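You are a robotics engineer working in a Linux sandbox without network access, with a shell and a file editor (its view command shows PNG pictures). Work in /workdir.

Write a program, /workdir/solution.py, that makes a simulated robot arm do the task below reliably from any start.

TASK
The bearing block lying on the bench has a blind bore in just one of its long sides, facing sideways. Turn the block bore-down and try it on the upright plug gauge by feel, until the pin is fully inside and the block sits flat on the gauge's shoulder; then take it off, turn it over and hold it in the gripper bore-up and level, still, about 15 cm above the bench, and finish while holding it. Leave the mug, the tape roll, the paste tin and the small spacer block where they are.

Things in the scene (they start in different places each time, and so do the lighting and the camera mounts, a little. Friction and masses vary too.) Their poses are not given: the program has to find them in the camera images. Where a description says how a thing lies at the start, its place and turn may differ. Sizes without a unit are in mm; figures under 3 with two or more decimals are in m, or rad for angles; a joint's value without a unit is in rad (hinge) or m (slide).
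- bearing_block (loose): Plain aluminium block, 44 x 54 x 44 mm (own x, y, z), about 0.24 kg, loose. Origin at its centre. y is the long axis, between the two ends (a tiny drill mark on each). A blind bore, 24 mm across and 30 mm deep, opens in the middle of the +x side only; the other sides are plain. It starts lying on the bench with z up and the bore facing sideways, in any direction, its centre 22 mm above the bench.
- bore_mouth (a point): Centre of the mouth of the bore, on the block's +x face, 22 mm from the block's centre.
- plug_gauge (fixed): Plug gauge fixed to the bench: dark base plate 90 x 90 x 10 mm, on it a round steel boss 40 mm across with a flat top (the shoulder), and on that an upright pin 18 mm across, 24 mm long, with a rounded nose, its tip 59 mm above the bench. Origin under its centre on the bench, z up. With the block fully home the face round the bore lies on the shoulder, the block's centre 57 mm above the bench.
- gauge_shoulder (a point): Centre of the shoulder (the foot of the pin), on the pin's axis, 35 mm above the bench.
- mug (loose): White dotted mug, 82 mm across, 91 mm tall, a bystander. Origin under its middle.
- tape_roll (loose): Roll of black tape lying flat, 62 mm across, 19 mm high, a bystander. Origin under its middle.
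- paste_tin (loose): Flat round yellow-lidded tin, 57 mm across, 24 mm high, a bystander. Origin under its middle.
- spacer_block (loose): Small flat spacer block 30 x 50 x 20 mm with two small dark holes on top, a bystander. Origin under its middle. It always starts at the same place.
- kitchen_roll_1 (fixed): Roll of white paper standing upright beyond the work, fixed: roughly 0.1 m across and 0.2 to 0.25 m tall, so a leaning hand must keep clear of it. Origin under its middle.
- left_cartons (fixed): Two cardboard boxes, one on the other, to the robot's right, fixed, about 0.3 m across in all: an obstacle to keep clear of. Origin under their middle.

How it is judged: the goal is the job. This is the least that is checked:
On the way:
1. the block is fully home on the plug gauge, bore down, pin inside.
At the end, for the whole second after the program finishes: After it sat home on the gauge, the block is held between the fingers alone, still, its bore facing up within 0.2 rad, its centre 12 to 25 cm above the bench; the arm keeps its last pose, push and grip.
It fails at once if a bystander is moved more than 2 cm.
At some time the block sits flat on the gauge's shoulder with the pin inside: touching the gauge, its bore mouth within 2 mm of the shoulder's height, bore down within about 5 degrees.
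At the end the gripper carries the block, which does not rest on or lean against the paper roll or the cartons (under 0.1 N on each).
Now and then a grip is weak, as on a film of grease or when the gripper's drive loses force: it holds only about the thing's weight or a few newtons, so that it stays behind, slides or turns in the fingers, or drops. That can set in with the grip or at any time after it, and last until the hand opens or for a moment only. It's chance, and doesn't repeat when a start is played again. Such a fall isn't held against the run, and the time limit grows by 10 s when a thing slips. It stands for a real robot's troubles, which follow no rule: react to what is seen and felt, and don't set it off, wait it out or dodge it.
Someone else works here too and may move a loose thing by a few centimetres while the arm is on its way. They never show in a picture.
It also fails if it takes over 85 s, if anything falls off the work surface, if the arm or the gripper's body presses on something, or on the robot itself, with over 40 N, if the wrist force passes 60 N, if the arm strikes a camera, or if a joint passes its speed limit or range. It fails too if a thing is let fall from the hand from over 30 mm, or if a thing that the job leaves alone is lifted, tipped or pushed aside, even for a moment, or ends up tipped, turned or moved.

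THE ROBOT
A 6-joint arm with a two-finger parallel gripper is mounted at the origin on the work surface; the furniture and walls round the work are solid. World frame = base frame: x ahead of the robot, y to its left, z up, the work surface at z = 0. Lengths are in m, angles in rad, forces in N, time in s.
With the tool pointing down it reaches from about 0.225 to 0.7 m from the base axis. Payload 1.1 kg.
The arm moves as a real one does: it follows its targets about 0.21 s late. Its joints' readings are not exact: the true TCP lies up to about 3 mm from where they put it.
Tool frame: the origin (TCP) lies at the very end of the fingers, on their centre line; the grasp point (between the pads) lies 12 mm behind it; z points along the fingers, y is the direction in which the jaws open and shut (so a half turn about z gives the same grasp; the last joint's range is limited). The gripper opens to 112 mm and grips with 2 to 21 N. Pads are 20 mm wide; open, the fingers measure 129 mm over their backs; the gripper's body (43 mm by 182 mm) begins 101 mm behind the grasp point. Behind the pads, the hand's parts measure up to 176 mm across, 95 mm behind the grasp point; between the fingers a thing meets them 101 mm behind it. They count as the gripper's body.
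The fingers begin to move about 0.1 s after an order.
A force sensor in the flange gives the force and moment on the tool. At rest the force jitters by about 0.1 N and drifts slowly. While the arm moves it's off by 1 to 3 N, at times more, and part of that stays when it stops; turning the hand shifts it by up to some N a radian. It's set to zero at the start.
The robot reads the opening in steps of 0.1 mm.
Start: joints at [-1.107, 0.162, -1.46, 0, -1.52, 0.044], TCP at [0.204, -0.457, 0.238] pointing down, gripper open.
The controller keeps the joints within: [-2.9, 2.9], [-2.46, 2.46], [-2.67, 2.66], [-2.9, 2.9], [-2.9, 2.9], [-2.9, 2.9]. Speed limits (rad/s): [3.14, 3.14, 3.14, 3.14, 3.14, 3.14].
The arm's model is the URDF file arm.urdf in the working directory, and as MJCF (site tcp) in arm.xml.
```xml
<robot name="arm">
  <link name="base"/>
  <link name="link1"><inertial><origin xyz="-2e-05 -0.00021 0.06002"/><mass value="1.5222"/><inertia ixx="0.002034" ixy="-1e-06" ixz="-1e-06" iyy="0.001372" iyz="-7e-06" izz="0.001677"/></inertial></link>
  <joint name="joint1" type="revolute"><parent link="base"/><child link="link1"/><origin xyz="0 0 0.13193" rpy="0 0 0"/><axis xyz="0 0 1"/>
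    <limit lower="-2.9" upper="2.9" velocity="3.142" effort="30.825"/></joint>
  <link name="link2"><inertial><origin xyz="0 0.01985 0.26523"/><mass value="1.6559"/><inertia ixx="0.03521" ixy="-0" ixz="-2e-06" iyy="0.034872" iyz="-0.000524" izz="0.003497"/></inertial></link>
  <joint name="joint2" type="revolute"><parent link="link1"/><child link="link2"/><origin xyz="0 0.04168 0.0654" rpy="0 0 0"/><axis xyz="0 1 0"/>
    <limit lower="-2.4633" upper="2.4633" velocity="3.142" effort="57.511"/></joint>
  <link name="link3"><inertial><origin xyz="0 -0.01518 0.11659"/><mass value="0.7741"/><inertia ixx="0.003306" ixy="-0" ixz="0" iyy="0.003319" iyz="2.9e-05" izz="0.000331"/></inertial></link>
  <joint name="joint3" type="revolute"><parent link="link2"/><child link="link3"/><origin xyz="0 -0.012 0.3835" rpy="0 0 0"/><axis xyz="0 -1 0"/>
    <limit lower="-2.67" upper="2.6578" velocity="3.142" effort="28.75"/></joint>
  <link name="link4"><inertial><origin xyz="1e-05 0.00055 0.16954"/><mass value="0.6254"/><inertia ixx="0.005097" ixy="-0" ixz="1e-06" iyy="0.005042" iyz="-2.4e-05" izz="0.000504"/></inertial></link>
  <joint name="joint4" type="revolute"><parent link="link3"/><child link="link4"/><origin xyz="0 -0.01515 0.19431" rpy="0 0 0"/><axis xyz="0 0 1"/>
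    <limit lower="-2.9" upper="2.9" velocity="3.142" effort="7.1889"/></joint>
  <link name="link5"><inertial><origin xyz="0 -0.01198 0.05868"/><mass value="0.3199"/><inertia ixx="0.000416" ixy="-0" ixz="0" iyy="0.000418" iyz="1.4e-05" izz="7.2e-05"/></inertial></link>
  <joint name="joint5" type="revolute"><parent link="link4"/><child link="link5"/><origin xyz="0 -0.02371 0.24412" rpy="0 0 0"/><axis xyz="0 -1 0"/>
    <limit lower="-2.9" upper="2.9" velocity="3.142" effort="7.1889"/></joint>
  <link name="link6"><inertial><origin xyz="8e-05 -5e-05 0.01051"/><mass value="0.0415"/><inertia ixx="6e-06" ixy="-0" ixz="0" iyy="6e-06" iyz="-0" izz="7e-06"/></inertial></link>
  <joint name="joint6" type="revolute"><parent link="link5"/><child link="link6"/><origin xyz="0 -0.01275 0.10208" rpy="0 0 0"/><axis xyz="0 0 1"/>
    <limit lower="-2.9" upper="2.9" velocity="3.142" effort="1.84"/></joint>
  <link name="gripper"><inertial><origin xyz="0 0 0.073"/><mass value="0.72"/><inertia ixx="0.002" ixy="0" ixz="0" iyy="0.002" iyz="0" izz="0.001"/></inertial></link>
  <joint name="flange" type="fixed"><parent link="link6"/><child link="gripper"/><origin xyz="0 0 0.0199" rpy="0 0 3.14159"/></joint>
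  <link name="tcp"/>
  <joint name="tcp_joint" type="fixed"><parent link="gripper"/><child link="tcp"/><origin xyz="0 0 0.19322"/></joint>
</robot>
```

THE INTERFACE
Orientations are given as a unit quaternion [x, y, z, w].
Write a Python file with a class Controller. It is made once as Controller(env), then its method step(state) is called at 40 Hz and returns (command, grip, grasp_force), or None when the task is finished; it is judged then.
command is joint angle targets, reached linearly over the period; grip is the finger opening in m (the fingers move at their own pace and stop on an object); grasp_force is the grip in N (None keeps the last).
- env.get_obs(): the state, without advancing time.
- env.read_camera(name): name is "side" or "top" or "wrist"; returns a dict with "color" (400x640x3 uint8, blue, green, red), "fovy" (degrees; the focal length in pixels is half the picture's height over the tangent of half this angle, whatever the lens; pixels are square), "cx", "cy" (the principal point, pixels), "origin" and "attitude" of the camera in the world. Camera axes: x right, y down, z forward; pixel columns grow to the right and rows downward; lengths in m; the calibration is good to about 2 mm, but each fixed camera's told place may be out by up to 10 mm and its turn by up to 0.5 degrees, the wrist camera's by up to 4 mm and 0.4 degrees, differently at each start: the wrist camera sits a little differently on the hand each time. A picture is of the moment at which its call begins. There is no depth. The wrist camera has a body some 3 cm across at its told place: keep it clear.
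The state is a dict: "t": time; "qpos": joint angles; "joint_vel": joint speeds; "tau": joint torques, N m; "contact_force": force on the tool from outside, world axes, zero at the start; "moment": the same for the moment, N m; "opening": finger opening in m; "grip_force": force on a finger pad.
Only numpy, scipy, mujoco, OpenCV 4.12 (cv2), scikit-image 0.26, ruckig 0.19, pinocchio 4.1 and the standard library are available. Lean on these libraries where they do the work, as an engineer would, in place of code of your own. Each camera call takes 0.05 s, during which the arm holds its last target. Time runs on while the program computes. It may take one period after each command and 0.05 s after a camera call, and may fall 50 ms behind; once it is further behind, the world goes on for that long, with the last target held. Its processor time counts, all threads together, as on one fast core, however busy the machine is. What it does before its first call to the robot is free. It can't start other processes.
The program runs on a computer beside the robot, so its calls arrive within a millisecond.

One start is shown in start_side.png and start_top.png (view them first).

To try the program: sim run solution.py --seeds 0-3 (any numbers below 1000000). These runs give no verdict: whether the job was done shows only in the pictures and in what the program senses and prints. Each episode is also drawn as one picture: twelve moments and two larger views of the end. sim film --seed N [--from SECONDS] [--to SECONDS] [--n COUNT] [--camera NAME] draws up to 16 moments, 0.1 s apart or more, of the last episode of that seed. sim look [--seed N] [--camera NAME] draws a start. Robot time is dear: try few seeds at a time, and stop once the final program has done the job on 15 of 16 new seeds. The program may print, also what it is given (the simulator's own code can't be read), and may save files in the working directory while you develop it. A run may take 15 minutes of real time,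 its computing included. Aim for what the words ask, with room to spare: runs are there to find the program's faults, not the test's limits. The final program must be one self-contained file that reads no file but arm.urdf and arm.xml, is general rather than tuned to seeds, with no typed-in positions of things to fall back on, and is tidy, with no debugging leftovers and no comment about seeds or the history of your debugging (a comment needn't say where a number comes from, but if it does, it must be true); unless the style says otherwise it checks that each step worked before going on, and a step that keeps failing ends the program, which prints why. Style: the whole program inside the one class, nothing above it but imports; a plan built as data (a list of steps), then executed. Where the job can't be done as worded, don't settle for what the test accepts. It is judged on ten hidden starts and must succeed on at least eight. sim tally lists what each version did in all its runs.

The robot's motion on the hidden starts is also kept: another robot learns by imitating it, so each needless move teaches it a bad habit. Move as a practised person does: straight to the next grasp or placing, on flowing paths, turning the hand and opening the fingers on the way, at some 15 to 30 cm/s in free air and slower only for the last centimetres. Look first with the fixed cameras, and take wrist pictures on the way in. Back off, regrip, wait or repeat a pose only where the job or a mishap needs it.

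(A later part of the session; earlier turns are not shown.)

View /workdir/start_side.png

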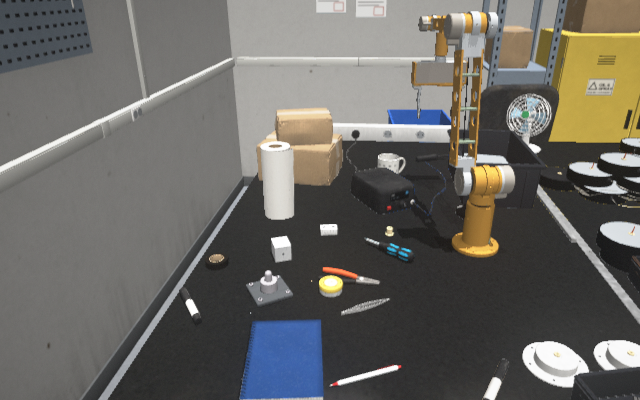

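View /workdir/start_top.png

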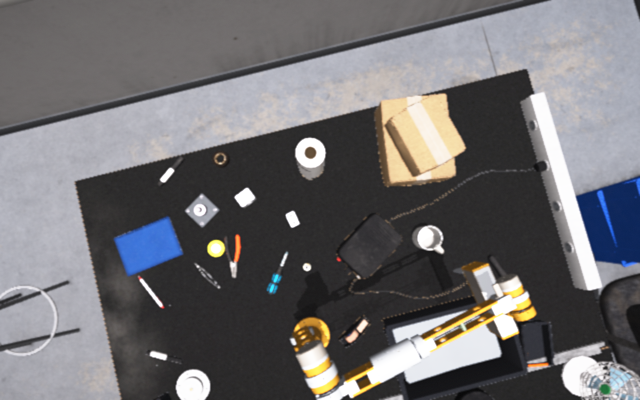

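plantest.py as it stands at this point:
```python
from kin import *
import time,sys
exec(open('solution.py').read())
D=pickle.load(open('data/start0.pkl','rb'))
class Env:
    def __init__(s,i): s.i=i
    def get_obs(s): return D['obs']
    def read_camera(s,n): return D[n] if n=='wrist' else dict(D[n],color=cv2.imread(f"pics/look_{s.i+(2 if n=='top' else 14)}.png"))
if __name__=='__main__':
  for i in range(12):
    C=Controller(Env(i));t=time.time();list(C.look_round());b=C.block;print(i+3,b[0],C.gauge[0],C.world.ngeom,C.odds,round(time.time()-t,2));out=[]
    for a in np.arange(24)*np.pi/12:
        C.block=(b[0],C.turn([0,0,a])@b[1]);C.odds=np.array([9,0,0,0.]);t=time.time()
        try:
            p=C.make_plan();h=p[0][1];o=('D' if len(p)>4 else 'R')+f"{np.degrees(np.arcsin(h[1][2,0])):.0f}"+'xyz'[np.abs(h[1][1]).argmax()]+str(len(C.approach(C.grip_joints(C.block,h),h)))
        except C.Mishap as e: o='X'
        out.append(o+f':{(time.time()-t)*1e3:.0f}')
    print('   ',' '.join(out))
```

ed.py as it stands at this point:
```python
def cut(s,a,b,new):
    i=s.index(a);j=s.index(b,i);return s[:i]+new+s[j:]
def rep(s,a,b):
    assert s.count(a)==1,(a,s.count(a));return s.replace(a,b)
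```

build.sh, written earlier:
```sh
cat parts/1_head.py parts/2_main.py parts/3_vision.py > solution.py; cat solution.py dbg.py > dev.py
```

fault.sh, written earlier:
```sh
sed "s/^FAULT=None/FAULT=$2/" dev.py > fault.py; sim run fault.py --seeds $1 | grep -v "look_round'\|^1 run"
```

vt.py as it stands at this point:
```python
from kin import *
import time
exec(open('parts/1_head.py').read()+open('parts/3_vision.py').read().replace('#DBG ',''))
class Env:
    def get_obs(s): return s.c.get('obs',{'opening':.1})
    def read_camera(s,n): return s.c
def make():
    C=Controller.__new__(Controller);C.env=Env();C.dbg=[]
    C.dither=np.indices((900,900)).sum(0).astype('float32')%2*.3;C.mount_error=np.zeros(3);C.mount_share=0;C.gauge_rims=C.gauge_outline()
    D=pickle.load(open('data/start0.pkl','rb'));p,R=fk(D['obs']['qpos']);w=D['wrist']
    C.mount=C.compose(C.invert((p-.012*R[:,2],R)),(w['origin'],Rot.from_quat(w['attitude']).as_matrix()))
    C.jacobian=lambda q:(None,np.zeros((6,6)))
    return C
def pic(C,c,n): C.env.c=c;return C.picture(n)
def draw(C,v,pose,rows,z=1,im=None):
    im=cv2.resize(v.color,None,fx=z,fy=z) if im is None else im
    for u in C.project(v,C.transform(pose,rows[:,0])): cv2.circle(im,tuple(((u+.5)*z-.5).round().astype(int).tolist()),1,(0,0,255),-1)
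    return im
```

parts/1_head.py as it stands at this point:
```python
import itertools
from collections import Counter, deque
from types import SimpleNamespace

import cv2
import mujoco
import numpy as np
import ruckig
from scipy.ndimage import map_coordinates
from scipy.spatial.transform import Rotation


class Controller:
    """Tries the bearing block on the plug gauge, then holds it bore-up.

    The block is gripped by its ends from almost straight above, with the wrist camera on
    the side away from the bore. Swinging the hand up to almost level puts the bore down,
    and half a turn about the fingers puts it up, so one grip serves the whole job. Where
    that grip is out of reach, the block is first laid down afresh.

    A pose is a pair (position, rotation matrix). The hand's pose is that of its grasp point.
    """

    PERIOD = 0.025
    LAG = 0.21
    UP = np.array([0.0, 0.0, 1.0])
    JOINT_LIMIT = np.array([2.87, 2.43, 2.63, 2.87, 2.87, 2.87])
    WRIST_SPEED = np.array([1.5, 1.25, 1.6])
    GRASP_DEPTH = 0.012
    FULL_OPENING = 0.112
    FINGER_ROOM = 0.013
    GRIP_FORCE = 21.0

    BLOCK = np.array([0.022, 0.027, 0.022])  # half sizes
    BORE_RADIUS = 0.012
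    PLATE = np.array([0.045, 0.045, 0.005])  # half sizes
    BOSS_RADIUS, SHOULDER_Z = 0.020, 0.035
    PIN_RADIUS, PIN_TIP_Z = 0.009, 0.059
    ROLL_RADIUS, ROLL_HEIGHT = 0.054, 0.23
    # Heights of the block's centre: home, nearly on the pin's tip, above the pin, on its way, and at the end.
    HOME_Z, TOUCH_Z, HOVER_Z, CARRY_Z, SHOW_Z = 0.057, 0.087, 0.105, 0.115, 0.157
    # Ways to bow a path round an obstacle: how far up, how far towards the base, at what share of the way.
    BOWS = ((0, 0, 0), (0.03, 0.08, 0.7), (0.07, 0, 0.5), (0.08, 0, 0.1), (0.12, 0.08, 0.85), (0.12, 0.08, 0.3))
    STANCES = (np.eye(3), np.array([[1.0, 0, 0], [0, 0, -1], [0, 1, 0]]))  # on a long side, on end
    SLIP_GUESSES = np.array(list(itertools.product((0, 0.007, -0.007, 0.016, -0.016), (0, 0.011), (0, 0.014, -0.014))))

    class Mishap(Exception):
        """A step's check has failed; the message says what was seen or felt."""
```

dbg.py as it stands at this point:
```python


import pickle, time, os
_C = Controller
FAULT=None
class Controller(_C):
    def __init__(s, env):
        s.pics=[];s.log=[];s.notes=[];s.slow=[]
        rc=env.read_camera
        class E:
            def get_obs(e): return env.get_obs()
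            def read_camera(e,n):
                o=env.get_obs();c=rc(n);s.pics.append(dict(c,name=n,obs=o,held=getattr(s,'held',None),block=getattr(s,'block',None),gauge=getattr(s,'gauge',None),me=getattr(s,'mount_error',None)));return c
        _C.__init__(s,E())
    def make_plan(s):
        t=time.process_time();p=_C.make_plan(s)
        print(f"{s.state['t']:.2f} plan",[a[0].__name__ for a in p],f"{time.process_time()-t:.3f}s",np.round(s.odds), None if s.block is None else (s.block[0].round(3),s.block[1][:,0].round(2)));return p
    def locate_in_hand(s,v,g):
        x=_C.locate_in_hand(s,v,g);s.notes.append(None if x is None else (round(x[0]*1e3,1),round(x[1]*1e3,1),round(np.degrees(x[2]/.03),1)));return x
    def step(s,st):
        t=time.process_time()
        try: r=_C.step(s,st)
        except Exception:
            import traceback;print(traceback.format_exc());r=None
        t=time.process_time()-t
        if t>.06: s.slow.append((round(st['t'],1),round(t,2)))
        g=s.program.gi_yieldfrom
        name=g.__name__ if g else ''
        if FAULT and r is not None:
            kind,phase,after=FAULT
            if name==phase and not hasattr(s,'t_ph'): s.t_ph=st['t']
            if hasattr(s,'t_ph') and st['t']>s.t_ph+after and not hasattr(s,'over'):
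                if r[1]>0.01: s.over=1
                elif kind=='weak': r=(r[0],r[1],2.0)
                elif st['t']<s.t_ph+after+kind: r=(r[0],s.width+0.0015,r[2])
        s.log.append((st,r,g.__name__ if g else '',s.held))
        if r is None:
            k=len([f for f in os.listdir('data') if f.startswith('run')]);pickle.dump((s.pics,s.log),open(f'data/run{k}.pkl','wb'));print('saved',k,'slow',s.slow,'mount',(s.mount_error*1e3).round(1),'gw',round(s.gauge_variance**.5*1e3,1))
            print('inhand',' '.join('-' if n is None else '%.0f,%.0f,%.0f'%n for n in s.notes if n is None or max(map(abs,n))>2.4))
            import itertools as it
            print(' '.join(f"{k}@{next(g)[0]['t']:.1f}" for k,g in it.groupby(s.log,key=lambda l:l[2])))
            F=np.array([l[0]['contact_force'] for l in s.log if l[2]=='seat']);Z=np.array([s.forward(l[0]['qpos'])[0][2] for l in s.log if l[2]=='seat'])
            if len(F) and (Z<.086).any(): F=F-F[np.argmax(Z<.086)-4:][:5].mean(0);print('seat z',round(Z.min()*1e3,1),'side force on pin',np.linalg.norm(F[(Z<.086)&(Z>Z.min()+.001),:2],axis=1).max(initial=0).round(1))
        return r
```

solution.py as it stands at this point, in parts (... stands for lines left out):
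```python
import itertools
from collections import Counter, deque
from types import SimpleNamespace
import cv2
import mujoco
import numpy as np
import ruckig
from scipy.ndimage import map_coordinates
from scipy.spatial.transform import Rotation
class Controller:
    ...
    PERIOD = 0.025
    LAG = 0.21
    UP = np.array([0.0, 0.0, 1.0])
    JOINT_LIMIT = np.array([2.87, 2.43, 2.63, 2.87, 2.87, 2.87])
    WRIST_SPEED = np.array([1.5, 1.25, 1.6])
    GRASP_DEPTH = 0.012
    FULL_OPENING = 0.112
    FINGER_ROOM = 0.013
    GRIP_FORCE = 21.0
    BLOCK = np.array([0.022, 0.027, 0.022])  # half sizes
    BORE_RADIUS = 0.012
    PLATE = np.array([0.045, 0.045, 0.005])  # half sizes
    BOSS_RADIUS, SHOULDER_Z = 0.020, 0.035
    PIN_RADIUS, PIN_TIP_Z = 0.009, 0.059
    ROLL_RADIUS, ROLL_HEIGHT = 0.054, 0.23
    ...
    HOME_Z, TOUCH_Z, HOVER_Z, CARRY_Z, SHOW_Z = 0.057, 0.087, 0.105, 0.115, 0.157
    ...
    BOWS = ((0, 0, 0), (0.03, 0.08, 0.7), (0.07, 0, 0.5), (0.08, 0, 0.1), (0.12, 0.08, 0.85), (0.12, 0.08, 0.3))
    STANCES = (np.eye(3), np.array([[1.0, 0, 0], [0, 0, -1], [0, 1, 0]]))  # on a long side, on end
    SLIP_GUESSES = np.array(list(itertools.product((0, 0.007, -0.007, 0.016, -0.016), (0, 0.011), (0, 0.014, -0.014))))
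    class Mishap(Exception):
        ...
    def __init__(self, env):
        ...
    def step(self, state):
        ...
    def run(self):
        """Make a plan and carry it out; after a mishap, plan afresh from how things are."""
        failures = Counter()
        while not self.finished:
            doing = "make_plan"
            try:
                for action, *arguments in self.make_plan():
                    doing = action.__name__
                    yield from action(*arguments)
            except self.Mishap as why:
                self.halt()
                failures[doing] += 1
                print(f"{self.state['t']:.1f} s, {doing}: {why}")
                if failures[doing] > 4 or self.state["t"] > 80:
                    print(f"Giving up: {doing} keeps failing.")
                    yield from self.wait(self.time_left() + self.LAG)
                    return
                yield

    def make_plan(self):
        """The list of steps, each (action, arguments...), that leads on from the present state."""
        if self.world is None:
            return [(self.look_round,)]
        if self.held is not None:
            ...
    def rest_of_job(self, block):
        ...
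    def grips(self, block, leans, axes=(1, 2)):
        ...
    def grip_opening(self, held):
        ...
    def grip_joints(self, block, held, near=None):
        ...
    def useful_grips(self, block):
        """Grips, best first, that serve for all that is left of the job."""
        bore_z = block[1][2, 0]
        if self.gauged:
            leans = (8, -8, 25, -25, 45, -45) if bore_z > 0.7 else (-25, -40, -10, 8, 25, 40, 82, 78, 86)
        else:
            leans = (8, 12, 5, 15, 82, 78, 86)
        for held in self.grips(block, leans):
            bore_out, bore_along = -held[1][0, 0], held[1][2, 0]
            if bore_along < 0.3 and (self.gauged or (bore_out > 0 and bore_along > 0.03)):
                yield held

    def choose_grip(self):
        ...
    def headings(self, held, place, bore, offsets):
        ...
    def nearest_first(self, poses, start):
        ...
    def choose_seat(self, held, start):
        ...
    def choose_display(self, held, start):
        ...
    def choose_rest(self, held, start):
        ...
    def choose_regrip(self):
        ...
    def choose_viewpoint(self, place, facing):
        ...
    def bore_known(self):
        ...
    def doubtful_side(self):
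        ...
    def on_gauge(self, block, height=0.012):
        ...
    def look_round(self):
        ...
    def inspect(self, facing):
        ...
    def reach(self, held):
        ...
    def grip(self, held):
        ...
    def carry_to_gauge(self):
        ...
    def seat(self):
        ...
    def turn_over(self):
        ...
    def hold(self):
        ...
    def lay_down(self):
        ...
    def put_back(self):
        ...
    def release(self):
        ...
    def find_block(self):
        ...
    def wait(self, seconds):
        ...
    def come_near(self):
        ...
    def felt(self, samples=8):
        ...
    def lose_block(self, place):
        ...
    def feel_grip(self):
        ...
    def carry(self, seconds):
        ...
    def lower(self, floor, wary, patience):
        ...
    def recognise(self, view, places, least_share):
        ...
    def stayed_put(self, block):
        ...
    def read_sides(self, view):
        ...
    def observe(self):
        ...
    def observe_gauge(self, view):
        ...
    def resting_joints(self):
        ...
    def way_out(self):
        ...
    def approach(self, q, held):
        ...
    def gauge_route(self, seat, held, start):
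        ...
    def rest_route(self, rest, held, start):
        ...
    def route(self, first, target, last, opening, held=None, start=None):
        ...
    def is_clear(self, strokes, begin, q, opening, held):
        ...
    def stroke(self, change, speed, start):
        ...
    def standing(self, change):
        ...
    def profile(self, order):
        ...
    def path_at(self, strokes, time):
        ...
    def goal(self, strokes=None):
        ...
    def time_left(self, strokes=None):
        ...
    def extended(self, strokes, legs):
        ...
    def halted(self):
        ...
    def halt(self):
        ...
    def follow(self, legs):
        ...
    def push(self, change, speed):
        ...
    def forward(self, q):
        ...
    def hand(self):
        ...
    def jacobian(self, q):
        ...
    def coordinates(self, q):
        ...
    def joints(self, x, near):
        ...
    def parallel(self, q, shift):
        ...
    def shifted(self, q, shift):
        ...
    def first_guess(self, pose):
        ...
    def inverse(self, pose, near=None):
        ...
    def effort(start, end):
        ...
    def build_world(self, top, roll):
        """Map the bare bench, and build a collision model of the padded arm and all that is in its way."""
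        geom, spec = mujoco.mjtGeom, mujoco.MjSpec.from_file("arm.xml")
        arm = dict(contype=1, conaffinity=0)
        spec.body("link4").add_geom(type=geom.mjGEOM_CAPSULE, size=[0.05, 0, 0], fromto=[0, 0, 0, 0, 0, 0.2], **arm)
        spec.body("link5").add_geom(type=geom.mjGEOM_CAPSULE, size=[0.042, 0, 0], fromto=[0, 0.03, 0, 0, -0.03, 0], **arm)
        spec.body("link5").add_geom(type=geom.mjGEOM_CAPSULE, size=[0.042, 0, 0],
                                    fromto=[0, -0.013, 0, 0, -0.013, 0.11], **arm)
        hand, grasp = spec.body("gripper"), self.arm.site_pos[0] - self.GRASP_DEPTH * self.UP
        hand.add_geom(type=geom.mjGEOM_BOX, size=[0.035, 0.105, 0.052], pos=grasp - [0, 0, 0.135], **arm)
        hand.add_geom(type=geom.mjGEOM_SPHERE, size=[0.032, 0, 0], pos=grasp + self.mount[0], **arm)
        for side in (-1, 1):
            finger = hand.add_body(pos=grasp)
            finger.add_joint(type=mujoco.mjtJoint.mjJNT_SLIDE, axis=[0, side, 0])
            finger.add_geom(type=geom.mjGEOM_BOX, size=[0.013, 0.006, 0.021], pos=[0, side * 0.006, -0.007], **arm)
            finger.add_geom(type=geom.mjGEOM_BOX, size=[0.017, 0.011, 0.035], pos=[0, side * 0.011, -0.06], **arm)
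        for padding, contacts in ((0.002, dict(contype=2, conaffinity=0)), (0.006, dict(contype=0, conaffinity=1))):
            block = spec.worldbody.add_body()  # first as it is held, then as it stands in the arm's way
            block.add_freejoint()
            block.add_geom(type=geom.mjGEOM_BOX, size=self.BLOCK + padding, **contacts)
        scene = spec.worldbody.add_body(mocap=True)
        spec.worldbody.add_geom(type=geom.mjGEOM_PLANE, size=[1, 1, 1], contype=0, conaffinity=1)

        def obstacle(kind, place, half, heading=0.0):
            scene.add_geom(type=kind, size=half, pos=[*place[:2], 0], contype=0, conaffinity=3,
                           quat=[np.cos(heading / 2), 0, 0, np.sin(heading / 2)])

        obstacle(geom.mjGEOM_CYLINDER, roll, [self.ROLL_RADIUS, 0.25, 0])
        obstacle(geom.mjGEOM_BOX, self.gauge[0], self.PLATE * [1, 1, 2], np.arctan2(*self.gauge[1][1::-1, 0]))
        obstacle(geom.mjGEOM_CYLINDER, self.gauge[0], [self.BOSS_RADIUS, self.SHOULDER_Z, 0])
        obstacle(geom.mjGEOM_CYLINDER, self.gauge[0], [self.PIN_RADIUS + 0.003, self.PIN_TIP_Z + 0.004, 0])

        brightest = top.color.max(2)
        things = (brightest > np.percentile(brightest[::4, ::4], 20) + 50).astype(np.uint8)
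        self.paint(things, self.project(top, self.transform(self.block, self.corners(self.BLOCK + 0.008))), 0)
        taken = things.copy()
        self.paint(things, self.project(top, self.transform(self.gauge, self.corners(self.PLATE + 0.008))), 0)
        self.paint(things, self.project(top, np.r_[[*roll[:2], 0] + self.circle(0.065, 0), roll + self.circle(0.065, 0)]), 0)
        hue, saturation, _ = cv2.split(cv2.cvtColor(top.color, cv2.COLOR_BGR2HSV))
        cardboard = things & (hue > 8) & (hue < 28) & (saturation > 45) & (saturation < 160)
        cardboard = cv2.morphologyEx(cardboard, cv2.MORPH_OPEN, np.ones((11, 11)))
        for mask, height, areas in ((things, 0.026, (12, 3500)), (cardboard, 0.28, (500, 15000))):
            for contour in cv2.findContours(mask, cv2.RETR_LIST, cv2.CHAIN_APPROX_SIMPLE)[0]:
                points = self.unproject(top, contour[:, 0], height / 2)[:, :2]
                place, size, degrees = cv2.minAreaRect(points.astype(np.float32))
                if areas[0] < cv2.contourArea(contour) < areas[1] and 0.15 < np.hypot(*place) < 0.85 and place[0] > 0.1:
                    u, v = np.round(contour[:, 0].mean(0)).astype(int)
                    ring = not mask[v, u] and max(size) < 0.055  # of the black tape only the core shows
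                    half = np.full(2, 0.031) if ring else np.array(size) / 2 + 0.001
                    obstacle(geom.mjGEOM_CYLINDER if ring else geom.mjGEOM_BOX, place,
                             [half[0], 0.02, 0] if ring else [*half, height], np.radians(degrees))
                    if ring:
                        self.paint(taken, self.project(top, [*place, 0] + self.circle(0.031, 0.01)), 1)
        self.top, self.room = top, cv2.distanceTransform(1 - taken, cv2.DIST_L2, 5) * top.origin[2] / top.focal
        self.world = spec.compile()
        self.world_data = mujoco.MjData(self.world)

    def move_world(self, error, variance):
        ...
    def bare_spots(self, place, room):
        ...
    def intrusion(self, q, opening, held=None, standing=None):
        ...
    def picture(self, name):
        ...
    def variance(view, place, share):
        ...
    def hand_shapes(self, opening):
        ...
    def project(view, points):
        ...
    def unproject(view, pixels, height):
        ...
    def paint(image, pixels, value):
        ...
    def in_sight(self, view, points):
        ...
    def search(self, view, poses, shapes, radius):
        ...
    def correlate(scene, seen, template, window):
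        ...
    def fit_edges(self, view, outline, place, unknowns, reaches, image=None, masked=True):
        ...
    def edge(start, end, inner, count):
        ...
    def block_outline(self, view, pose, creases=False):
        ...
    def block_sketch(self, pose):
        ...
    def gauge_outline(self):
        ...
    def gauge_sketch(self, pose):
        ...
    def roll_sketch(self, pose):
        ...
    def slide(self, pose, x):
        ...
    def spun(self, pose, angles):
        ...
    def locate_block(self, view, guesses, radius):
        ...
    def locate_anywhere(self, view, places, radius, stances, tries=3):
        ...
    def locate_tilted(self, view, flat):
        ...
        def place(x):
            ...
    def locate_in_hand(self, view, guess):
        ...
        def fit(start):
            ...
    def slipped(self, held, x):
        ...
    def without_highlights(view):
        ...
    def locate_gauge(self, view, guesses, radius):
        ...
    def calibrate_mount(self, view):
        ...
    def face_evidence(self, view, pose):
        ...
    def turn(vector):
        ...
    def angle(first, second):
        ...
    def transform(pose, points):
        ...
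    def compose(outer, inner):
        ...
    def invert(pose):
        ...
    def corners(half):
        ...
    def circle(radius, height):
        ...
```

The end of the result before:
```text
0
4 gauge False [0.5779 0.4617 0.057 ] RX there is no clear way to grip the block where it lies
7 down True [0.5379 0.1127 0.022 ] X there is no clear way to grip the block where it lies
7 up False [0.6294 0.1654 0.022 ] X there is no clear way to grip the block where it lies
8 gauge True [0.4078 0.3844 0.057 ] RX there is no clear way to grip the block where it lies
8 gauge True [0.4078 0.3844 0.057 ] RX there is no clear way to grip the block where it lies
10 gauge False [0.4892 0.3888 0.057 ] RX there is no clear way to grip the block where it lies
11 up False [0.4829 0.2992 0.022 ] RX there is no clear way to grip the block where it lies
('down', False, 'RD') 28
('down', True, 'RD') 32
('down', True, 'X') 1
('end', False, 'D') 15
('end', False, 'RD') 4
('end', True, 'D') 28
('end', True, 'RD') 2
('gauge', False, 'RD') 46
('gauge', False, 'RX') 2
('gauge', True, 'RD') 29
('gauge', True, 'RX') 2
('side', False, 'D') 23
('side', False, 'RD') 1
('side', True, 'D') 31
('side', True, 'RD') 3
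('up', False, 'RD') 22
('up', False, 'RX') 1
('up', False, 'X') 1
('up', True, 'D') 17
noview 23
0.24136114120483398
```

```bash
cd /workdir; python - <<'E'
from plantest import *
C=Controller(Env(1));list(C.look_round());C.block=(C.gauge[0]+[0,0,.057],C.turn([0,0,.3])@C.turn([0,np.pi/2,0]));C.last_place=C.block[0]
for h in C.grips(C.block,(82,)):
    pose=C.compose(C.block,C.invert(h));q=C.inverse(pose);print(h[1][:,0],pose[1][:,2],pose[1][:,0],q,None if q is None else C.intrusion(q,.08))
E
```

```text
[ 0.9903 -0.      0.1392] [ 0.946   0.2926 -0.1392] [-0.133  -0.0411 -0.9903] None None
[0.9903 0.     0.1392] [-0.946  -0.2926 -0.1392] [ 0.133   0.0411 -0.9903] None None
[0.9903 0.     0.1392] [ 0.2926 -0.946  -0.1392] [-0.0411  0.133  -0.9903] [ 1.0321  1.5138 -0.408  -1.1181 -2.1819 -1.0211] 0.022301465047956992
[0.9903 0.     0.1392] [-0.2926  0.946  -0.1392] [ 0.0411 -0.133  -0.9903] [ 0.1825  0.9343 -1.3899  1.3889 -1.5602  0.8101] 0.02231600659996094
[ 0.9903 -0.      0.1392] [ 0.946   0.2926 -0.1392] [-0.133  -0.0411 -0.9903] None None
[0.9903 0.     0.1392] [-0.946  -0.2926 -0.1392] [ 0.133   0.0411 -0.9903] None None
[0.9903 0.     0.1392] [ 0.2926 -0.946  -0.1392] [-0.0411  0.133  -0.9903] [ 1.0368  1.5463 -0.3448 -1.1349 -2.1991 -1.0528] 0.02147921610155995
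[0.9903 0.     0.1392] [-0.2926  0.946  -0.1392] [ 0.0411 -0.133  -0.9903] [ 0.1732  0.9338 -1.3882  1.3825 -1.5674  0.8111] 0.021480957912684173
```

```bash
cd /workdir; sed -i 's/(-25, -40, -10, 8, 25, 40, 82, 78, 86)/(25, 40, 10, -8, -25, -40, -82, -78, -86)/; s/(8, 12, 5, 15, 82, 78, 86)/(8, 12, 5, 15, -82, -78, -86)/' parts/2_main.py; sh build.sh; python rectest.py 0; python rectest.py 1 | grep X
```

```text
7 down True [0.5379 0.1127 0.022 ] X there is no clear way to grip the block where it lies
7 up False [0.6294 0.1654 0.022 ] X there is no clear way to grip the block where it lies
11 up False [0.4829 0.2992 0.022 ] RX there is no clear way to grip the block where it lies
('down', False, 'D') 4
('down', False, 'RD') 24
('down', True, 'D') 2
('down', True, 'RD') 30
('down', True, 'X') 1
('end', False, 'D') 15
('end', False, 'RD') 4
('end', True, 'D') 28
('end', True, 'RD') 2
('gauge', False, 'D') 48
('gauge', True, 'D') 31
('side', False, 'D') 23
('side', False, 'RD') 1
('side', True, 'D') 31
('side', True, 'RD') 3
('up', False, 'RD') 22
('up', False, 'RX') 1
('up', False, 'X') 1
('up', True, 'D') 17
noview 23
0.22657394409179688
0 down False [0.483  0.1023 0.022 ] X there is no clear way to grip the block where it lies
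2 up False [0.3929 0.3726 0.022 ] RX there is no clear way to grip the block where it lies
6 up True [0.4001 0.4427 0.022 ] X there is no clear way to grip the block where it lies
8 side False [0.5831 0.1071 0.022 ] X there is no clear way to grip the block where it lies
9 down True [0.4631 0.3495 0.022 ] RX there is no clear way to grip the block where it lies
('down', False, 'X') 1
('down', True, 'RX') 1
('side', False, 'X') 1
('up', False, 'RX') 1
('up', True, 'X') 1
```

```bash
cd /workdir; cat > nomtest.py <<'E'
from plantest import *
from collections import Counter
rng=np.random.default_rng(int(sys.argv[1]));res=Counter()
for i in range(12):
  C=Controller(Env(i));list(C.look_round());q0=C.q.copy();W=C.world;roll=[W.geom_pos[g] for g in range(W.ngeom) if W.geom_size[g,1]==.25][0]
  for n in range(80):
    for _ in range(100):
      p=np.array([rng.uniform(.41,.61),rng.uniform(.06,.38),0]);u,v=C.project(C.top,p).astype(int)
      if C.room[v,u]>.038 and np.linalg.norm(p-roll)>.11:break
    R=C.turn([0,0,rng.uniform(0,6.28)]);p[2]=.022
    C.block=(p,R);C.last_place=p;C.held=None;C.odds=np.array([9.,0,0,0]);C.opening=.08;C.misses=0
    def put(q): C.q=q;C.base=C.coordinates(q);C.strokes=[]
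    put(q0);seq=''
    try:
      for k in range(3):
        pl=C.make_plan()
        if pl[-1][0].__name__=='hold': seq+='D';break
        seq+='R';h=pl[0][1];q=C.grip_joints(C.block,h);put(q);C.block=None;r=C.choose_rest(h,q);put(r);C.block=b=C.compose(C.forward(r),h)
    except C.Mishap as e:
      seq+='X';print(i,p,R[:2,0],seq,'roll',np.linalg.norm(p-roll).round(3),'room',C.room[v,u])
      if seq!='X':
        C.block=b;print('   ',b[0],r,C.forward(r)[1][:,2],C.way_out(),[(g:=C.grip_joints(b,h)) is not None and (g.round(2),C.approach(g,h) is not None) for h in C.useful_grips(b)][:2])
    res[seq]+=1
print(res)
E
python nomtest.py 0
```

```text
1 [0.6094 0.1722 0.022 ] [0.4766 0.8791] X roll 0.142 room 0.03933903728510832
5 [0.5084 0.0698 0.022 ] [-0.8292  0.5589] X roll 0.112 room 0.05103900328698279
Counter({'D': 707, 'RD': 250, 'X': 2, 'RRR': 1})
```

```bash
cd /workdir; python - <<'E'
from vt import *
C=make()
for k in (2,3,5,8):
  P,L=pickle.load(open(f'data/run{k}.pkl','rb'));top=pic(C,P[1],'top');side=pic(C,P[2],'side');o=[]
  for r in (.044,.047,.05,.054):
    C.ROLL_RADIUS=r;s,p=C.search(top,[(np.array([.45,0,.23]),np.eye(3))],C.roll_sketch,.4);o.append(round(s,2))
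  u=C.project(side,np.array([[*p[0][:2],z] for z in np.arange(0,.3,.01)])).round().astype(int)
  print(o,p[0],side.color[u[:,1],u[:,0]].min(1)[16:28])
E
```

```text
[0.85, 0.9, 0.84, 0.75] [0.6022 0.0013 0.23  ] [189 190 190 188 190 190 184 252 184 246 170 184]
[0.9, 0.91, 0.82, 0.72] [0.5926 0.0102 0.23  ] [199 199 201 199 201 254  96 255 105 105 106 112]
[0.87, 0.9, 0.85, 0.74] [0.6044 0.0071 0.23  ] [191 188 190 189 190 169 255 206 253 231 223 134]
[0.89, 0.9, 0.82, 0.72] [0.6123 0.0108 0.23  ] [214 212 214 224 254 106 255 197 244 201 168 145]
```

```bash
cd /workdir; python - <<'E'
from ed import *
s=open('parts/1_head.py').read()
s=rep(s,"0.054, 0.23","0.046, 0.225")
s=rep(s,"(0.12, 0.08, 0.85), (0.12, 0.08, 0.3))","(0.12, 0.08, 0.85),\n            (0.03, 0.15, 0.9), (0.12, 0.08, 0.3), (0.18, 0.03, 0.9))")
open('parts/1_head.py','w').write(s)
s=open('parts/2_main.py').read()
s=rep(s,"[self.ROLL_RADIUS, 0.25, 0]","[self.ROLL_RADIUS + 0.006, 0.25, 0]")
s=cut(s,"        failures = Counter()","    def make_plan",'''        failures = Counter()
        for _ in range(30):
            doing = "make_plan"
            try:
                for action, *arguments in self.make_plan():
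                    doing = action.__name__
                    yield from action(*arguments)
            except self.Mishap as why:
                self.halt()
                failures[doing] += 1
                print(f"{self.state['t']:.1f} s, {doing}: {why}")
                yield
            if self.finished:
                return
            if failures[doing] > 4:
                print(f"Giving up: {doing} keeps failing.")
                break
        else:
            print("Giving up: no plan gets the job any further.")
        yield from self.wait(self.time_left() + self.LAG)

''')
open('parts/2_main.py','w').write(s)
s=open('dbg.py').read()
s=rep(s,"r=(r[0],s.width+0.0015,r[2])","r=(r[0],s.width+0.002,r[2])\n                elif kind==0: s.over=1")
open('dbg.py','w').write(s)
E
sh build.sh; python nomtest.py 0; sh fault.sh 16 "(.45,'turn_over',0.15)"; sh fault.sh 17 "('weak','seat',0.0)";  sh fault.sh 18 "(.3,'carry_to_gauge',1.6)"; sh fault.sh 19 "(.3,'turn_over',2.4)"
```

```text
Counter({'D': 738, 'RD': 221, 'RRR': 1})
seed 16: ran (24.51 s, 0.06 s of it while the program computed)
  peaks (forces smoothed over 0.04 s; joint_speed as a share of its limit): {'wrist_N': 9.02, 'joint_speed': 0.56}; upsets: ['bearing_block was moved 20 mm at 2.6 s']
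  printed:
    0.23 plan ['reach', 'grip', 'carry_to_gauge', 'seat', 'turn_over', 'hold'] 0.012s [    0. -1000.    -4. -1004.] (array([0.453, 0.255, 0.022]), array([ 0.23, -0.97,  0.  ]))
    9.7 s, turn_over: the grip has gone weak
    9.68 plan ['put_back', 'release'] 0.000s [    0. -1000.   -16.  -999.] None
    11.98 plan ['reach', 'grip', 'turn_over', 'hold'] 0.013s [    0. -1000.   -16.  -999.] (array([0.536, 0.404, 0.057]), array([ 0.,  0., -1.]))
    14.5 s, turn_over: the block has slipped in the fingers
    14.58 plan ['put_back', 'release'] 0.000s [    0. -1000.   -16. -1015.] None
    14.8 s, put_back: the block has left the fingers
    14.78 plan ['find_block'] 0.000s [    0. -1000.   -16. -1015.] None
    15.28 plan ['reach', 'grip', 'turn_over', 'hold'] 0.016s [   10. -1000. -1000. -1000.] (array([0.537, 0.403, 0.057]), array([ 0.,  0., -1.]))
    17.3 s, turn_over: the block has slipped in the fingers
    17.41 plan ['put_back', 'release'] 0.000s [   10. -1000. -1000. -1012.] None
    17.6 s, put_back: the block has left the fingers
    17.61 plan ['find_block'] 0.000s [   10. -1000. -1000. -1012.] None
    18.11 plan ['reach', 'grip', 'turn_over', 'hold'] 0.016s [   10. -1000. -1000. -1000.] (array([0.533, 0.402, 0.057]), array([ 0.,  0., -1.]))
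    23.2 s: the block went home on the gauge and is held bore-up.
    saved 17 slow [(0.1, 0.11)] mount [ 3.2 -0.6  1.8] gw 0.8
    inhand - -29,5,1 -8,1,0 -5,0,0 -
    look_round@0.1 reach@0.2 grip@4.5 carry_to_gauge@4.9 seat@7.5 turn_over@9.1 @9.7 put_back@9.7 release@11.7 reach@12.0 grip@13.6 turn_over@14.0 @14.5 put_back@14.6 @14.8 find_block@14.8 reach@15.3 grip@16.4 turn_over@16.8 @17.3 put_back@17.4 @17.6 find_block@17.6 reach@18.1 grip@19.3 turn_over@19.7 hold@22.7 @23.2
    seat z 56.1 side force on pin 1.0
seed 16 drawn, picture: /workdir/pics/film_22_16.png
seed 17: ran (22.33 s, 0.06 s of it while the program computed)
  peaks (forces smoothed over 0.04 s; joint_speed as a share of its limit): {'wrist_N': 8.27, 'joint_speed': 0.56}
  printed:
    0.23 plan ['inspect'] 0.000s [    0. -1004.     0. -1000.] (array([0.576, 0.163, 0.022]), array([0.94, 0.33, 0.  ]))
    1.73 plan ['reach', 'grip', 'lay_down', 'release'] 0.036s [    5. -1000.     0. -1012.] (array([0.58 , 0.152, 0.022]), array([-0.93, -0.36,  0.  ]))
    6.83 plan ['reach', 'grip', 'carry_to_gauge', 'seat', 'turn_over', 'hold'] 0.010s [   10. -1000.     0. -1020.] (array([0.584, 0.155, 0.022]), array([-0.57, -0.82, -0.  ]))
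    13.1 s, seat: the grip has gone weak
    13.08 plan ['put_back', 'release'] 0.000s [   10. -1000.    -4. -1020.] None
    14.78 plan ['reach', 'grip', 'seat', 'turn_over', 'hold'] 0.012s [   10. -1000.    -4. -1020.] (array([0.578, 0.398, 0.057]), array([ 0.,  0., -1.]))
    21.0 s: the block went home on the gauge and is held bore-up.
    saved 18 slow [(0.1, 0.1), (1.7, 0.08)] mount [-1.5 -0.4  2.7] gw 1.4
    inhand 1,4,0
    look_round@0.1 inspect@0.2 reach@1.7 grip@4.3 lay_down@4.7 release@6.5 reach@6.8 grip@9.5 carry_to_gauge@9.9 seat@12.7 @13.1 put_back@13.1 release@14.5 reach@14.8 grip@16.9 seat@17.3 turn_over@17.7 hold@20.7 @21.0
    seat z 57.5 side force on pin 0.0
seed 17 drawn, picture: /workdir/pics/film_23_17.png
seed 18: ran (16.34 s, 0.97 s of it while the program computed)
  peaks (forces smoothed over 0.04 s; joint_speed as a share of its limit): {'wrist_N': 2.73, 'joint_speed': 0.45}; upsets: ['bearing_block was moved 35 mm at 2.8 s']
  printed:
    0.23 plan ['reach', 'grip', 'carry_to_gauge', 'seat', 'turn_over', 'hold'] 0.014s [    5. -1004.     0. -1000.] (array([0.502, 0.234, 0.022]), array([-0.99,  0.16,  0.  ]))
    6.9 s, carry_to_gauge: the grip has gone weak
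    6.93 plan ['lay_down', 'release'] 0.000s [   10. -1012.    -8. -1000.] None
    7.0 s, lay_down: the block has left the fingers
    6.98 plan ['find_block'] 0.000s [   10. -1012.    -8. -1000.] None
    9.3 s, find_block: the block is not to be seen from here
    10.05 plan ['find_block'] 0.000s [   10. -1012.    -8. -1000.] None
    10.55 plan ['inspect'] 0.000s [-4. -8.  0.  0.] (array([0.544, 0.295, 0.028]), array([0.07, 0.96, 0.28]))
    12.2 s, inspect: the bore can't be made out from here
    12.29 plan ['inspect'] 0.000s [ -4. -20.   0.   0.] (array([0.545, 0.294, 0.028]), array([0.06, 0.96, 0.28]))
    12.9 s, inspect: the bore can't be made out from here
    12.97 plan ['inspect'] 0.000s [ -4. -20.   0.   0.] (array([0.545, 0.294, 0.028]), array([0.05, 0.96, 0.28]))
    13.6 s, inspect: the bore can't be made out from here
    13.64 plan ['inspect'] 0.000s [ -4. -20.   0.   0.] (array([0.545, 0.294, 0.028]), array([0.05, 0.96, 0.28]))
    14.2 s, inspect: the bore can't be made out from here
    14.32 plan ['inspect'] 0.000s [ -4. -20.   0.   0.] (array([0.545, 0.294, 0.028]), array([0.05, 0.96, 0.28]))
    14.9 s, inspect: the bore can't be made out from here
    Giving up: inspect keeps failing.
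    saved 19 slow [(0.1, 0.1), (6.8, 0.06), (7.9, 0.1), (8.3, 0.1), (8.8, 0.12), (9.3, 0.74), (10.6, 0.15)] mount [ 3.3 -1.8  2.4] gw 0.4
    inhand -
    look_round@0.1 reach@0.2 grip@4.4 carry_to_gauge@4.8 @6.9 lay_down@6.9 @7.0 find_block@7.0 @9.3 find_block@10.1 inspect@10.6 @12.2 inspect@12.3 @12.9 inspect@13.0 @13.6 inspect@13.6 @14.2 inspect@14.3 @14.9
seed 18 drawn, picture: /workdir/pics/film_24_18.png
seed 19: ran (23.6 s, 0.05 s of it while the program computed)
  peaks (forces smoothed over 0.04 s; joint_speed as a share of its limit): {'wrist_N': 9.37, 'joint_speed': 0.58}
  printed:
    0.23 plan ['reach', 'grip', 'carry_to_gauge', 'seat', 'turn_over', 'hold'] 0.014s [    5. -1000.     0. -1004.] (array([0.547, 0.248, 0.022]), array([-0.99, -0.11,  0.  ]))
    11.9 s, turn_over: the grip has gone weak
    11.93 plan ['lay_down', 'release'] 0.001s [   10. -1000.     0. -1008.] None
    15.65 plan ['reach', 'grip', 'turn_over', 'hold'] 0.011s [   10. -1000.     0. -1008.] (array([0.433, 0.287, 0.022]), array([ 0.4 , -0.92,  0.  ]))
    22.2 s: the block went home on the gauge and is held bore-up.
    saved 20 slow [(0.1, 0.11), (12.3, 0.07), (12.7, 0.06)] mount [ 1.7  0.8 -0.3] gw 0.6
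    inhand - 15,-2,7
    look_round@0.1 reach@0.2 grip@4.5 carry_to_gauge@4.8 seat@7.7 turn_over@9.2 @11.9 lay_down@11.9 release@15.3 reach@15.7 grip@17.4 turn_over@17.8 hold@21.8 @22.2
    seat z 58.4 side force on pin 1.6
seed 19 drawn, picture: /workdir/pics/film_25_19.png
```

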